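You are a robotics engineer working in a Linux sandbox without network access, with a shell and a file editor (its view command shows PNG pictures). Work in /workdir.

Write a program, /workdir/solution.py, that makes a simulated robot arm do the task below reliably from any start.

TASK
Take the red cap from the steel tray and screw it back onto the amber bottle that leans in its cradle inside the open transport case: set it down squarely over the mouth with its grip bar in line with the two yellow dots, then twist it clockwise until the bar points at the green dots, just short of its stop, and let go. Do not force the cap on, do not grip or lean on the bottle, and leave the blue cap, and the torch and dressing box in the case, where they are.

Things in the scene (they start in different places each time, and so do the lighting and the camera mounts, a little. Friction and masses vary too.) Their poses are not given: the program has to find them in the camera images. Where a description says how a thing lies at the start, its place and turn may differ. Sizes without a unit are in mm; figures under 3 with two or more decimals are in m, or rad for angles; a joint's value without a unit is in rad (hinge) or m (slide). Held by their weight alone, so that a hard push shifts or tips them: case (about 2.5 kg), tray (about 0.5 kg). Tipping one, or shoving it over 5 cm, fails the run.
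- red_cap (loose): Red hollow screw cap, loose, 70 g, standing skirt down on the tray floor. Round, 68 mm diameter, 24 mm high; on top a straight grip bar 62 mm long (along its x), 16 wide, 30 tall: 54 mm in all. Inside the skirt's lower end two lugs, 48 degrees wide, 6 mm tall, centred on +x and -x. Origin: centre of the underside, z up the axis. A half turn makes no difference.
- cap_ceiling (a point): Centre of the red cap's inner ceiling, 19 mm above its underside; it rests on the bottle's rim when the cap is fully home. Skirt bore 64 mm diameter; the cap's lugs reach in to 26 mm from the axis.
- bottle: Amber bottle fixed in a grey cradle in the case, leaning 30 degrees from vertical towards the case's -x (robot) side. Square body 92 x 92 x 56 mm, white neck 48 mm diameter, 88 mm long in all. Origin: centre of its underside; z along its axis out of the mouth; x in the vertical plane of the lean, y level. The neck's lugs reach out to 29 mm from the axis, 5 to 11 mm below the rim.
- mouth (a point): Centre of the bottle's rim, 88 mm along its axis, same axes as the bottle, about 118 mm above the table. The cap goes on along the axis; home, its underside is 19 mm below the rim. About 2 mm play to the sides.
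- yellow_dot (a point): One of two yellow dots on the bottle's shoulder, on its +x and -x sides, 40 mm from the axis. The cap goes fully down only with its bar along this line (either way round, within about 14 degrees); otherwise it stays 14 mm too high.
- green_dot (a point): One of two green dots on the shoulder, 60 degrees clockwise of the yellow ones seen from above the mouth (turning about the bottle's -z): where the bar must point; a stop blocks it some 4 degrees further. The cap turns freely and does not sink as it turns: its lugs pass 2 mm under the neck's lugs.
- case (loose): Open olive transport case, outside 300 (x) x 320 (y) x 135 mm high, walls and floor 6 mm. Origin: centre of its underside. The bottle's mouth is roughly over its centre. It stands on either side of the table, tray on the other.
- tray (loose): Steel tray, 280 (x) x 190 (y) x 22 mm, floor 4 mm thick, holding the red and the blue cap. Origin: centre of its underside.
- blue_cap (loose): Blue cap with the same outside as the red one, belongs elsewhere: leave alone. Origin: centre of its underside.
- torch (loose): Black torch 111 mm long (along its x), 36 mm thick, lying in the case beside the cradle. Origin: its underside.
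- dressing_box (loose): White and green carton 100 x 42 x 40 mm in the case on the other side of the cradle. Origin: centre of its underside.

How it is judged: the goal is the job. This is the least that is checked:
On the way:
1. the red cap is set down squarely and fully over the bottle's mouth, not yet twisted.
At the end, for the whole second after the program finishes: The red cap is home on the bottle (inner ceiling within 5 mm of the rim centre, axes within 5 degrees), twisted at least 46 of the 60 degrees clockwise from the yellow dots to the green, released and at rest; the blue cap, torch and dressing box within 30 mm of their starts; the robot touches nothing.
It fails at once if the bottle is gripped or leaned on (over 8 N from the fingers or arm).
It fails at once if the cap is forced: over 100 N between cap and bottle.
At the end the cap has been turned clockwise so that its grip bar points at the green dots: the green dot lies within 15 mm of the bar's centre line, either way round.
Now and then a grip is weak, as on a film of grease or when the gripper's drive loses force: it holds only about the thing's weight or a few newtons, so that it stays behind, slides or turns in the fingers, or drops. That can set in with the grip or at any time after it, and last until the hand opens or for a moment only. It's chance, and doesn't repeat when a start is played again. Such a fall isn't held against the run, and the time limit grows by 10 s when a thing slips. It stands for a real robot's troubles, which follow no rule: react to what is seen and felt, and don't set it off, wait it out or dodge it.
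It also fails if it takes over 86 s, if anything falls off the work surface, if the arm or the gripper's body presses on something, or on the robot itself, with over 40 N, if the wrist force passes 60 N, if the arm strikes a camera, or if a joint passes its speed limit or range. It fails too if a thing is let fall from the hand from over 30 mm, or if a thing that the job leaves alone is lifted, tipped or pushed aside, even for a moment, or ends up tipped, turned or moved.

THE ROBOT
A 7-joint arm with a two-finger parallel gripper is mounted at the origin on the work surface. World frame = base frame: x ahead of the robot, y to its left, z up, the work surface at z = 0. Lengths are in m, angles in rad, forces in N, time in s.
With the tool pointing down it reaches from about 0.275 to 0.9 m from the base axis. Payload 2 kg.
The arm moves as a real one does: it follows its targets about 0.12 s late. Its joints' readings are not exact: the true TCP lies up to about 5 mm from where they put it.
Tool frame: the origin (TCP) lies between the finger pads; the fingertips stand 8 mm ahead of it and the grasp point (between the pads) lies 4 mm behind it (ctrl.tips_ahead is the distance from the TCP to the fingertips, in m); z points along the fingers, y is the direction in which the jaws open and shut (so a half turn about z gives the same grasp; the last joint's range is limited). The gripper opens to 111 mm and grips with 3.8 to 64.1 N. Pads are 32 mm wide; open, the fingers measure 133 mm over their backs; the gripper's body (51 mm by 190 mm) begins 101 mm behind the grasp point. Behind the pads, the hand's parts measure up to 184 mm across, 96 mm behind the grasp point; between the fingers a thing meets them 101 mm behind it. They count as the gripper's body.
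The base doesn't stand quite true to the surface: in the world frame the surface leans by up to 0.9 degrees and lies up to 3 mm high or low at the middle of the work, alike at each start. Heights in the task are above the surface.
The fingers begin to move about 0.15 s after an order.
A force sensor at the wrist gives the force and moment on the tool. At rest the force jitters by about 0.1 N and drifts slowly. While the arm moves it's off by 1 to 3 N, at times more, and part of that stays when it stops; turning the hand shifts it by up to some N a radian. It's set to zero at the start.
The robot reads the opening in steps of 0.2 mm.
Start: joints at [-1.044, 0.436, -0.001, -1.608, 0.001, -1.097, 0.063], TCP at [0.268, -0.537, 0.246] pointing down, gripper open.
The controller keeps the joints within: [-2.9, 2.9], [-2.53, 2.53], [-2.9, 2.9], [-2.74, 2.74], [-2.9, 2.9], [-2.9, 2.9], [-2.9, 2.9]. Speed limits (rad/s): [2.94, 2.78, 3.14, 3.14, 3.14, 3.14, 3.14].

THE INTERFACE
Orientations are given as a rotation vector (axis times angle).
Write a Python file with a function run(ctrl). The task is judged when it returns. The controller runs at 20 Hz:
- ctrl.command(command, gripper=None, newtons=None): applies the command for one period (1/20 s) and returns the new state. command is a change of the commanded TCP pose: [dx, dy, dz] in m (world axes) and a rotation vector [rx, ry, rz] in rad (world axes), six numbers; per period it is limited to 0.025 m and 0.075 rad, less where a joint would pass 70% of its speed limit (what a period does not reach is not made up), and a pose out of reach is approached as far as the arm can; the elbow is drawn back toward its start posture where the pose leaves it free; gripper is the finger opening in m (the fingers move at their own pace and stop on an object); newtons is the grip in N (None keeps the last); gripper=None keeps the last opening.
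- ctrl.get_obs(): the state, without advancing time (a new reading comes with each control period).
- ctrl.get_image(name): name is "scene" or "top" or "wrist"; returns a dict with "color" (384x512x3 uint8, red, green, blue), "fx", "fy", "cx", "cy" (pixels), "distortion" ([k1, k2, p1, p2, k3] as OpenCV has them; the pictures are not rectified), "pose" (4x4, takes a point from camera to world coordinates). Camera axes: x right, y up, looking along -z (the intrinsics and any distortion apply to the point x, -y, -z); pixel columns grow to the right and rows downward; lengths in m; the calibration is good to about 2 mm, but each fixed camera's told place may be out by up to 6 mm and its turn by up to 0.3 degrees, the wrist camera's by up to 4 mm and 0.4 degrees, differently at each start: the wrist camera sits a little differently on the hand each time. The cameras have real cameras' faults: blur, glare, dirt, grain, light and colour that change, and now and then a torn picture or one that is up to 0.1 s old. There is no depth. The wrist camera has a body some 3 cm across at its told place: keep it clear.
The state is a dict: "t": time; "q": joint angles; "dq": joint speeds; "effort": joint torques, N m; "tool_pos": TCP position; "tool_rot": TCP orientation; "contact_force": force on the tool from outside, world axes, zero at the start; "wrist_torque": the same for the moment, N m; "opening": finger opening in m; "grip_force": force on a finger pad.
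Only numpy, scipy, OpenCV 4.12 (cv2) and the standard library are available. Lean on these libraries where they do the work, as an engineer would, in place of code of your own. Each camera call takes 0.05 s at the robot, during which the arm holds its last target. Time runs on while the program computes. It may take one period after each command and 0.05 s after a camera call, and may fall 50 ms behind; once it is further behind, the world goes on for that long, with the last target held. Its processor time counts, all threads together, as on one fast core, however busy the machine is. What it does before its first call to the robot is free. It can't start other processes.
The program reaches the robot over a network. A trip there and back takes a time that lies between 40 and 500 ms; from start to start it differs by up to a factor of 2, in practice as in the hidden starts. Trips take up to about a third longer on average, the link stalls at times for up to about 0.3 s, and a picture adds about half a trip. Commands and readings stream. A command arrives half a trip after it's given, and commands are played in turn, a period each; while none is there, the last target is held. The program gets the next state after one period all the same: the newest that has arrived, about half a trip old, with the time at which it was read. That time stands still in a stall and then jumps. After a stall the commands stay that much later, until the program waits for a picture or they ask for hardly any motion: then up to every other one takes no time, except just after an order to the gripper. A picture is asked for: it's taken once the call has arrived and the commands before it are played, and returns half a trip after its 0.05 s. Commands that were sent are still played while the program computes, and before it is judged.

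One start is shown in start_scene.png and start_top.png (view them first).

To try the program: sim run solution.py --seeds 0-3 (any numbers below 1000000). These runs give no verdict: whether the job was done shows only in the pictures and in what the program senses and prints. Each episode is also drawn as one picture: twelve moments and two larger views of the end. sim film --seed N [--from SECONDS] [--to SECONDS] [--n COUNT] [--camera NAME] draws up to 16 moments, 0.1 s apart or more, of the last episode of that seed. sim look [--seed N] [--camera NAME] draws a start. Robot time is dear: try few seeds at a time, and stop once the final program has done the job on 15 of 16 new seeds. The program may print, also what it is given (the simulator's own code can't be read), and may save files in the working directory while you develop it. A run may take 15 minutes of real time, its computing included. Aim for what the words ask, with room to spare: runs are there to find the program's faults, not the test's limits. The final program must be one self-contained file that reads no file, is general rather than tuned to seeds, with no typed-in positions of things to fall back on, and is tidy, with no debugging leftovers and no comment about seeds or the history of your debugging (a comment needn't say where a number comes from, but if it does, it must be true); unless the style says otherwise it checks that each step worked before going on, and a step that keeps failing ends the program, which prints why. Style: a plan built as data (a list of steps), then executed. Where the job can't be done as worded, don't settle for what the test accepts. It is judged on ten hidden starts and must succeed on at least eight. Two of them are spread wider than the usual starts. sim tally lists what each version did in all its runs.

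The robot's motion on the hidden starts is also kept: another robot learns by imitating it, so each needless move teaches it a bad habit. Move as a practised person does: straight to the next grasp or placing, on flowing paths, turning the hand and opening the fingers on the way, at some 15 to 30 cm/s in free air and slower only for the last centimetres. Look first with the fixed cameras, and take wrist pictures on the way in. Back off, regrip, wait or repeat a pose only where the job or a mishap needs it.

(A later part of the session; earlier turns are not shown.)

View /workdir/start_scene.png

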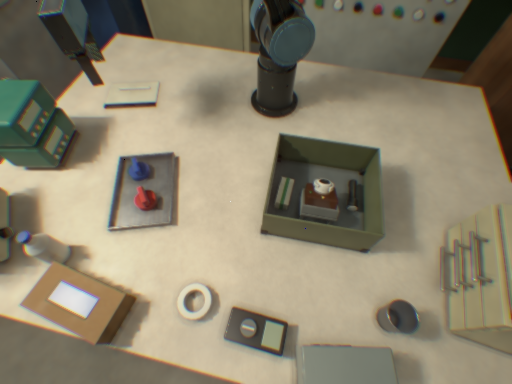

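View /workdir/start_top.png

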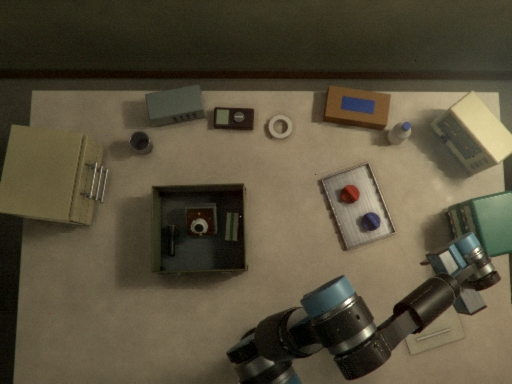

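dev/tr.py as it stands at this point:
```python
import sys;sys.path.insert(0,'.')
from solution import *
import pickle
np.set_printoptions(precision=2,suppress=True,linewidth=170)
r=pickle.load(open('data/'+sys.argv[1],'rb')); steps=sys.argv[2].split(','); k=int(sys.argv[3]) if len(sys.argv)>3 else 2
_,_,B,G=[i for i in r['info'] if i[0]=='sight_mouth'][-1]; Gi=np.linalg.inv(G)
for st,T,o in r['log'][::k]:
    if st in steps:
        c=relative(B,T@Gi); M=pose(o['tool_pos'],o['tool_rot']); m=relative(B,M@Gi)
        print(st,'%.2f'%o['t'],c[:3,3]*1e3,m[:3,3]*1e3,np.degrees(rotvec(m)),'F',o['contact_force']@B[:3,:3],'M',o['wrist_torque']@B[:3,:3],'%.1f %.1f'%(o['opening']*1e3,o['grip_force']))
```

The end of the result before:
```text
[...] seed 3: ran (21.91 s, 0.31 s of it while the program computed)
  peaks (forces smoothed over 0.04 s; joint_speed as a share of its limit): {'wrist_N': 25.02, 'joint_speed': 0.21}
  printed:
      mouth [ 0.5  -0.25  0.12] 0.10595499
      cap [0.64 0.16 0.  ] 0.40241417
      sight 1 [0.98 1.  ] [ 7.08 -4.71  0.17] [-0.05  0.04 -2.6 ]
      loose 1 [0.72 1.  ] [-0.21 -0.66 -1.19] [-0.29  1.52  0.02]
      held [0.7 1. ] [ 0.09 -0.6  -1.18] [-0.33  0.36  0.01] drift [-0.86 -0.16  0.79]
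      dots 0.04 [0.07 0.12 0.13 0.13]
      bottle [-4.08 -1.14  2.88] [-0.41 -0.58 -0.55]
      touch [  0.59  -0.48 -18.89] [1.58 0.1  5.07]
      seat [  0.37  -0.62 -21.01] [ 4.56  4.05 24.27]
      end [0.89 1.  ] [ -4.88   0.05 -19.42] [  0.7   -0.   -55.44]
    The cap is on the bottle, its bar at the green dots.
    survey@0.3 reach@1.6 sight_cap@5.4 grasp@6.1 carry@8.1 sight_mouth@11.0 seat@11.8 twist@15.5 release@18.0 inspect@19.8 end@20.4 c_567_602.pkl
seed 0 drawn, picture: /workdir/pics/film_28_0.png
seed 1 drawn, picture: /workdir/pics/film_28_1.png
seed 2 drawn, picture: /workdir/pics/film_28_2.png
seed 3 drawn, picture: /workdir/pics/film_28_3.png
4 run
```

```bash
cd /workdir; python3 dev/tr.py c_129_603.pkl seat,twist,release 2 | cut -c1-170; python3 - <<'E'
import pickle,numpy as np,cv2
rows=[]
for f in ('c_904_604','c_129_603','c_265_600','c_567_602'):
    r=pickle.load(open('data/%s.pkl'%f,'rb')); rows.append(cv2.resize(r['shots'][-1][2]['color'][70:250,210:340],None,fx=3,fy=3,interpolation=cv2.INTER_CUBIC))
cv2.imwrite('dev/v.png',np.hstack(rows)[...,::-1])
E
```

View /workdir/dev/v.png

```text
seat 12.18 [-29.25  19.8   74.15] [-28.75  19.8   74.98] [ 0.29 -0.51 -0.31] F [-0.24  0.55 -0.76] M [0.   0.23 0.01] 15.9 12.0
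seat 12.31 [-28.28  19.15  72.85] [-28.94  19.67  74.9 ] [ 0.29 -0.5  -0.33] F [ 0.05  0.74 -0.74] M [0.01 0.23 0.02] 15.9 12.0
seat 12.40 [-26.3   17.81  70.2 ] [-28.98  19.64  74.88] [ 0.29 -0.49 -0.33] F [ 0.03  0.41 -0.65] M [0.   0.22 0.01] 15.9 12.0
seat 12.51 [-23.31  15.79  66.2 ] [-28.99  19.62  74.89] [ 0.29 -0.49 -0.34] F [ 0.05  0.57 -0.66] M [0.01 0.23 0.02] 15.9 12.0
seat 12.61 [-19.31  13.07  60.84] [-28.68  19.53  74.68] [ 0.3  -0.5  -0.33] F [-0.02  0.9  -0.4 ] M [0.01 0.24 0.01] 15.9 12.0
seat 12.71 [-14.29   9.68  54.12] [-27.5   18.8   73.46] [ 0.28 -0.51 -0.32] F [0.06 0.6  0.18] M [0.01 0.24 0.  ] 15.9 12.0
seat 12.81 [-8.73  5.91 45.62] [-25.27  17.19  70.68] [ 0.25 -0.5  -0.3 ] F [-0.26  1.03 -0.5 ] M [0.02 0.24 0.01] 15.9 12.0
seat 12.92 [-4.4   2.98 36.12] [-22.04  14.85  66.01] [ 0.22 -0.44 -0.26] F [ 0.39  0.72 -0.29] M [0.   0.23 0.01] 15.9 12.0
seat 13.02 [-1.82  1.23 27.25] [-18.33  12.23  60.68] [ 0.19 -0.36 -0.23] F [-0.47  0.34 -0.03] M [0.02 0.25 0.  ] 15.9 12.0
seat 13.11 [-0.52  0.35 19.44] [-13.7    8.97  54.56] [ 0.12 -0.3  -0.18] F [ 0.09  1.44 -0.09] M [0.02 0.23 0.01] 15.9 12.0
seat 13.21 [-0.05  0.03 12.93] [-8.45  5.02 46.37] [ 0.04 -0.22 -0.12] F [0.81 0.77 0.2 ] M [-0.    0.19  0.02] 15.9 12.0
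seat 13.29 [-0.    0.    7.85] [-5.16  2.41 38.79] [-0.01 -0.13 -0.1 ] F [ 0.52  0.93 -0.68] M [-0.    0.2   0.02] 15.9 12.0
seat 13.42 [-0.   0.   4.2] [-2.03  0.49 27.32] [ 0.01 -0.04 -0.05] F [-0.16  0.4  -0.83] M [0.   0.19 0.01] 15.9 12.0
seat 13.51 [0.   0.   1.64] [-0.92 -0.07 20.15] [ 0.03 -0.01 -0.03] F [ 0.2   0.79 -0.44] M [0.01 0.19 0.01] 15.9 12.0
seat 13.62 [ 0.    0.   -0.85] [-0.22 -0.45 13.38] [ 0.01 -0.02  0.01] F [-0.38  0.53 -0.89] M [0.02 0.2  0.01] 15.9 12.0
seat 13.71 [-0.    0.   -3.34] [ 0.04 -0.56  8.93] [ 0.   -0.04  0.03] F [-0.19  0.81 -0.92] M [0.02 0.21 0.01] 15.9 12.0
seat 13.82 [-0.    0.   -5.84] [ 0.21 -0.58  5.05] [-0.01 -0.05  0.05] F [ 0.13  0.36 -1.4 ] M [0.01 0.21 0.01] 15.9 12.0
seat 13.89 [ 0.    0.   -8.23] [ 0.38 -0.58  3.08] [-0.01 -0.07  0.05] F [-0.26  0.51 -1.02] M [0.02 0.22 0.01] 15.9 12.0
seat 14.00 [ -0.     0.   -10.35] [ 0.71 -0.56  0.48] [-0.02 -0.1   0.04] F [ 0.16  0.6  -0.58] M [0.02 0.21 0.01] 15.9 12.0
seat 14.12 [ -0.     0.   -12.22] [ 0.79 -0.45 -2.52] [-0.01 -0.11  0.04] F [ 0.09  0.54 -0.78] M [0.01 0.21 0.01] 15.9 12.0
seat 14.22 [ -0.     0.   -13.82] [ 0.71 -0.33 -5.16] [-0.   -0.1   0.03] F [ 0.14  0.55 -0.78] M [0.01 0.22 0.02] 15.9 12.0
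seat 14.30 [  0.     0.   -15.17] [ 0.64 -0.24 -7.28] [ 0.01 -0.09  0.03] F [-0.08  0.64 -0.6 ] M [0.01 0.21 0.01] 15.9 12.0
seat 14.41 [  0.     0.   -16.25] [ 0.61 -0.11 -9.73] [ 0.02 -0.08  0.02] F [-0.26  0.94 -0.62] M [0.01 0.22 0.01] 15.9 12.0
seat 14.50 [ -0.    0.  -17.1] [  0.67  -0.02 -11.49] [ 0.03 -0.09  0.01] F [-0.48  1.17 -0.98] M [0.01 0.22 0.01] 15.9 12.0
seat 14.62 [ -0.    0.  -17.9] [  0.76   0.05 -13.39] [ 0.03 -0.1   0.  ] F [-0.03  0.97 -0.85] M [0.02 0.22 0.01] 15.9 12.0
seat 14.70 [  0.    0.  -18.7] [  0.73  -0.02 -14.49] [ 0.02 -0.11 -0.02] F [ 0.37  0.72 -0.85] M [0.02 0.22 0.02] 15.9 12.0
seat 14.80 [  0.    0.  -19.5] [  0.64  -0.18 -15.56] [ 0.01 -0.1  -0.03] F [-0.01  0.75 -0.74] M [0.   0.21 0.01] 15.9 12.0
seat 14.88 [ -0.    0.  -20.3] [  0.57  -0.32 -16.2 ] [ 0.01 -0.1  -0.02] F [ 0.15  0.73 -0.7 ] M [0.02 0.22 0.01] 15.9 12.0
seat 15.01 [ -0.     0.   -21.09] [  0.57  -0.43 -17.22] [-0.   -0.1  -0.02] F [-0.02  0.38 -0.47] M [0.01 0.21 0.  ] 15.9 12.0
seat 15.11 [  0.     0.   -21.89] [  0.56  -0.47 -18.  ] [-0.01 -0.1  -0.01] F [-0.13  0.24 -0.55] M [0.02 0.21 0.  ] 15.9 12.0
seat 15.20 [  0.     0.   -22.67] [  0.53  -0.48 -18.75] [-0.   -0.09 -0.01] F [-0.15  0.34 -0.81] M [0.01 0.22 0.01] 15.9 12.0
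seat 15.31 [ -0.     0.   -23.37] [  0.5   -0.47 -19.64] [-0.   -0.09 -0.  ] F [-0.17  0.77 -0.87] M [0.02 0.22 0.  ] 15.9 12.0
seat 15.38 [  0.     0.   -23.94] [  0.5   -0.47 -20.25] [-0.   -0.09 -0.  ] F [ 0.2   0.29 -0.71] M [0.01 0.22 0.01] 15.9 12.0
seat 15.52 [ -0.     0.   -24.38] [  0.29  -0.57 -20.86] [ 0.01 -0.04 -0.  ] F [ 1.77  2.87 13.16] M [ 0.47  0.87 -0.17] 15.9 12.0
seat 15.61 [  0.     0.   -24.56] [  0.13  -0.73 -20.91] [-0.   -0.02 -0.02] F [ 2.44  3.99 18.56] M [ 0.73  1.12 -0.26] 15.9 12.0
seat 15.71 [  0.     0.   -24.56] [  0.08  -0.72 -21.05] [ 0.01  0.01 -0.03] F [ 2.49  4.95 22.97] M [ 0.89  1.36 -0.32] 15.9 12.0
seat 15.82 [  0.     0.   -24.56] [  0.09  -0.7  -21.4 ] [ 0.02  0.03 -0.03] F [ 3.48  4.1  22.41] M [ 0.77  1.24 -0.28] 15.9 12.0
seat 15.92 [  0.     0.   -24.56] [  0.11  -0.7  -21.84] [ 0.03  0.03 -0.03] F [ 3.49  4.44 22.32] M [ 0.78  1.22 -0.28] 15.9 12.0
seat 16.02 [  0.     0.   -24.56] [  0.13  -0.69 -22.1 ] [ 0.03  0.03 -0.03] F [ 3.8   4.42 23.19] M [ 0.8   1.19 -0.3 ] 15.9 12.0
twist 16.11 [  0.     0.   -24.56] [  0.12  -0.69 -22.13] [ 0.03  0.04 -0.03] F [ 3.18  4.23 23.52] M [ 0.81  1.27 -0.3 ] 15.9 12.0
twist 16.21 [  0.1    0.11 -24.35] [  0.13  -0.69 -22.16] [ 0.03  0.04 -0.03] F [ 3.27  4.92 24.13] M [ 0.91  1.28 -0.33] 15.9 12.0
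twist 16.28 [  0.24   0.26 -24.05] [  0.13  -0.7  -22.18] [ 0.04  0.04 -0.03] F [ 2.75  4.62 22.91] M [ 0.88  1.35 -0.32] 15.9 12.0
twist 16.40 [  0.38   0.41 -23.75] [  0.14  -0.7  -22.21] [ 0.04  0.05 -0.04] F [ 2.84  4.72 22.7 ] M [ 0.95  1.41 -0.33] 15.9 12.0
twist 16.50 [  0.51   0.56 -23.45] [  0.13  -0.69 -22.22] [ 0.04  0.05 -0.04] F [ 2.3   5.49 24.35] M [ 1.02  1.52 -0.35] 15.9 12.0
twist 16.62 [  0.65   0.71 -23.14] [  0.14  -0.69 -22.26] [ 0.04  0.06 -0.04] F [ 2.41  5.53 24.3 ] M [ 1.01  1.58 -0.35] 15.9 12.0
twist 16.72 [  0.79   0.86 -22.84] [  0.13  -0.69 -22.26] [ 0.03  0.07 -0.04] F [ 2.54  5.22 24.18] M [ 0.95  1.52 -0.32] 15.9 12.0
twist 16.82 [  0.9    0.98 -22.61] [  0.14  -0.7  -22.24] [ 0.03  0.07 -0.04] F [ 1.23  4.22 21.18] M [ 0.76  1.49 -0.25] 15.9 12.0
twist 16.91 [  0.9    0.98 -22.6 ] [  0.15  -0.69 -22.23] [ 0.01  0.08 -0.04] F [ 0.16  2.67 15.99] M [ 0.42  1.34 -0.14] 15.9 12.0
twist 17.02 [  0.9    0.98 -22.6 ] [  0.16  -0.69 -22.21] [ 0.    0.08 -0.04] F [-0.85  0.93 10.21] M [-0.01  1.14  0.  ] 15.9 12.0
twist 17.11 [  0.9    0.98 -22.6 ] [  0.17  -0.69 -22.2 ] [-0.01  0.08 -0.04] F [-1.63 -0.08  7.09] M [-0.2   1.05  0.06] 15.9 12.0
twist 17.22 [  0.9    0.98 -22.6 ] [  0.41  -0.54 -22.2 ] [-0.02  0.05 -0.04] F [-1.62 -0.23  6.06] M [-0.27  0.99  0.08] 15.9 12.0
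twist 17.32 [  0.9    0.98 -22.6 ] [  0.79  -0.28 -22.19] [-0.03  0.01 -0.07] F [-1.21  0.02  4.65] M [-0.18  0.88  0.06] 15.9 12.0
twist 17.39 [  0.9    0.98 -22.6 ] [  0.96  -0.14 -22.2 ] [-0.05 -0.04 -0.31] F [-0.43 -1.21  6.53] M [-0.39  0.89  0.15] 15.9 12.0
twist 17.48 [  0.9    0.98 -22.6 ] [  1.44   0.53 -22.11] [-0.05 -0.12 -1.09] F [-0.16  0.57 -0.05] M [-0.02  0.33  0.03] 15.9 12.0
twist 17.61 [  0.9    0.98 -22.6 ] [  2.05   1.46 -21.72] [ 0.02 -0.15 -3.41] F [-1.43  0.86 -0.42] M [-0.05  0.49  0.04] 15.9 12.0
twist 17.71 [  0.9    0.98 -22.6 ] [  2.11   1.14 -21.81] [-0.01 -0.16 -6.37] F [-0.49  1.23 -1.23] M [-0.02  0.37  0.04] 15.9 12.0
twist 17.82 [  0.9    0.98 -22.6 ] [  2.15   0.92 -22.06] [ -0.02  -0.16 -10.94] F [-0.56  0.62 -1.22] M [-0.08  0.33  0.07] 15.9 12.0
twist 17.91 [  0.9    0.98 -22.6 ] [  2.14   0.72 -22.08] [ -0.04  -0.16 -15.99] F [-0.17  0.49 -0.19] M [-0.11  0.37  0.1 ] 15.9 12.0
twist 18.01 [  0.9    0.98 -22.6 ] [  1.95   0.24 -22.07] [ -0.05  -0.15 -22.32] F [-0.44  0.52  0.29] M [-0.1   0.42  0.1 ] 15.9 12.0
twist 18.12 [  0.9    0.98 -22.6 ] [  1.57  -0.26 -22.07] [ -0.09  -0.14 -29.3 ] F [ 0.39 -0.32  0.93] M [-0.14  0.48  0.15] 15.9 12.0
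twist 18.22 [  0.9    0.98 -22.6 ] [  1.52  -0.31 -22.06] [ -0.09  -0.14 -36.03] F [ 0.05 -0.07  1.58] M [-0.13  0.53  0.16] 15.9 12.0
twist 18.29 [  0.9    0.98 -22.6 ] [  1.35  -0.48 -22.05] [ -0.1   -0.13 -41.04] F [-0.4   0.09  0.81] M [-0.12  0.55  0.18] 15.9 12.0
twist 18.40 [  0.9    0.98 -22.6 ] [  0.82  -0.88 -22.04] [ -0.11  -0.11 -47.53] F [-0.38 -0.01  0.34] M [-0.06  0.6   0.2 ] 15.9 12.0
twist 18.50 [  0.9    0.98 -22.6 ] [  0.76  -0.94 -22.01] [ -0.09  -0.09 -52.21] F [-1.42  1.98 -0.12] M [0.14 0.68 0.19] 15.9 12.0
twist 18.62 [  0.9    0.98 -22.6 ] [  1.07  -0.85 -22.03] [ -0.08  -0.1  -56.  ] F [-1.04  1.37  0.31] M [0.08 0.73 0.22] 15.9 12.0
release 18.70 [  0.9    0.98 -22.6 ] [  1.37  -0.75 -22.  ] [ -0.1   -0.14 -57.79] F [-0.62  0.63  0.31] M [-0.06  0.62  0.21] 15.9 12.0
release 18.79 [  0.9    0.98 -22.6 ] [  1.68  -0.6  -22.02] [ -0.11  -0.16 -59.03] F [-0.83 -0.2   1.83] M [-0.17  0.65  0.25] 15.9 12.0
release 18.92 [  0.9    0.98 -22.6 ] [  1.43  -0.36 -22.13] [ -0.09  -0.1  -59.82] F [ 0.03 -2.08  7.34] M [-0.06  0.68  0.25] 15.9 12.0
release 19.02 [  0.9    0.98 -22.6 ] [  1.42   0.19 -22.15] [ -0.02  -0.05 -60.06] F [-0.42 -2.1   6.41] M [-0.13  0.75  0.27] 15.9 12.0
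release 19.11 [  0.9    0.98 -22.6 ] [  1.46   0.64 -22.17] [  0.02  -0.02 -60.08] F [-0.75 -2.31  7.24] M [-0.09  0.81  0.29] 15.9 12.0
release 19.20 [  0.9    0.98 -22.6 ] [  1.49   0.71 -22.17] [  0.02  -0.02 -60.07] F [-0.62 -2.11  7.03] M [-0.1   0.82  0.3 ] 15.9 12.0
release 19.32 [  0.9    0.98 -22.6 ] [  2.04   1.35 -22.78] [  0.05  -0.06 -60.07] F [ 0.47 -0.11 -0.53] M [-0.27  0.35  0.16] 37.2 0.0
release 19.39 [  0.9    0.98 -22.41] [  1.81   1.47 -22.74] [  0.05  -0.03 -60.03] F [ 0.33 -0.24 -0.56] M [-0.27  0.36  0.17] 43.4 0.0
release 19.51 [  0.9    0.98 -20.22] [  1.58   0.95 -22.39] [  0.    -0.05 -60.02] F [ 0.36 -0.21 -0.22] M [-0.29  0.36  0.17] 44.8 0.0
release 19.61 [  0.9    0.98 -15.33] [  1.53   0.65 -22.16] [ -0.03  -0.07 -60.02] F [ 0.1  -0.17 -0.11] M [-0.28  0.36  0.16] 45.0 0.0
release 19.71 [ 0.9   0.98 -7.74] [  1.48   0.54 -22.07] [ -0.03  -0.08 -60.01] F [ 0.05 -0.18 -0.09] M [-0.28  0.36  0.16] 45.0 0.0
release 19.81 [0.9  0.98 2.35] [  1.34   0.57 -21.77] [ -0.04  -0.06 -60.01] F [ 0.1  -0.46 -0.31] M [-0.29  0.36  0.16] 45.0 0.0
release 19.89 [ 0.9   0.98 13.12] [  1.25   0.25 -20.48] [ -0.08  -0.09 -60.01] F [ 0.09  0.11 -0.77] M [-0.3   0.35  0.17] 45.0 0.0
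release 20.00 [ 0.9   0.98 23.89] [  1.02   0.52 -15.55] [ -0.05  -0.04 -60.02] F [ 0.01  0.26 -0.61] M [-0.29  0.35  0.16] 45.0 0.0
release 20.10 [ 0.9   0.98 33.71] [ 1.18  0.57 -7.94] [ -0.04  -0.05 -60.  ] F [-0.42  0.64 -0.68] M [-0.28  0.37  0.16] 45.0 0.0
release 20.21 [ 0.9   0.98 40.94] [2.05 0.75 1.63] [ -0.01  -0.12 -59.95] F [ 0.16  0.5  -0.14] M [-0.29  0.36  0.15] 45.0 0.0
release 20.30 [ 0.9   0.98 45.47] [ 2.19  1.09 11.07] [  0.03  -0.1  -59.93] F [-0.26  0.24 -0.72] M [-0.27  0.36  0.15] 45.0 0.0
release 20.40 [ 0.9   0.98 47.29] [ 1.97  0.62 22.09] [ -0.02  -0.13 -59.95] F [-0.37 -0.09 -0.24] M [-0.28  0.36  0.16] 45.0 0.0
```

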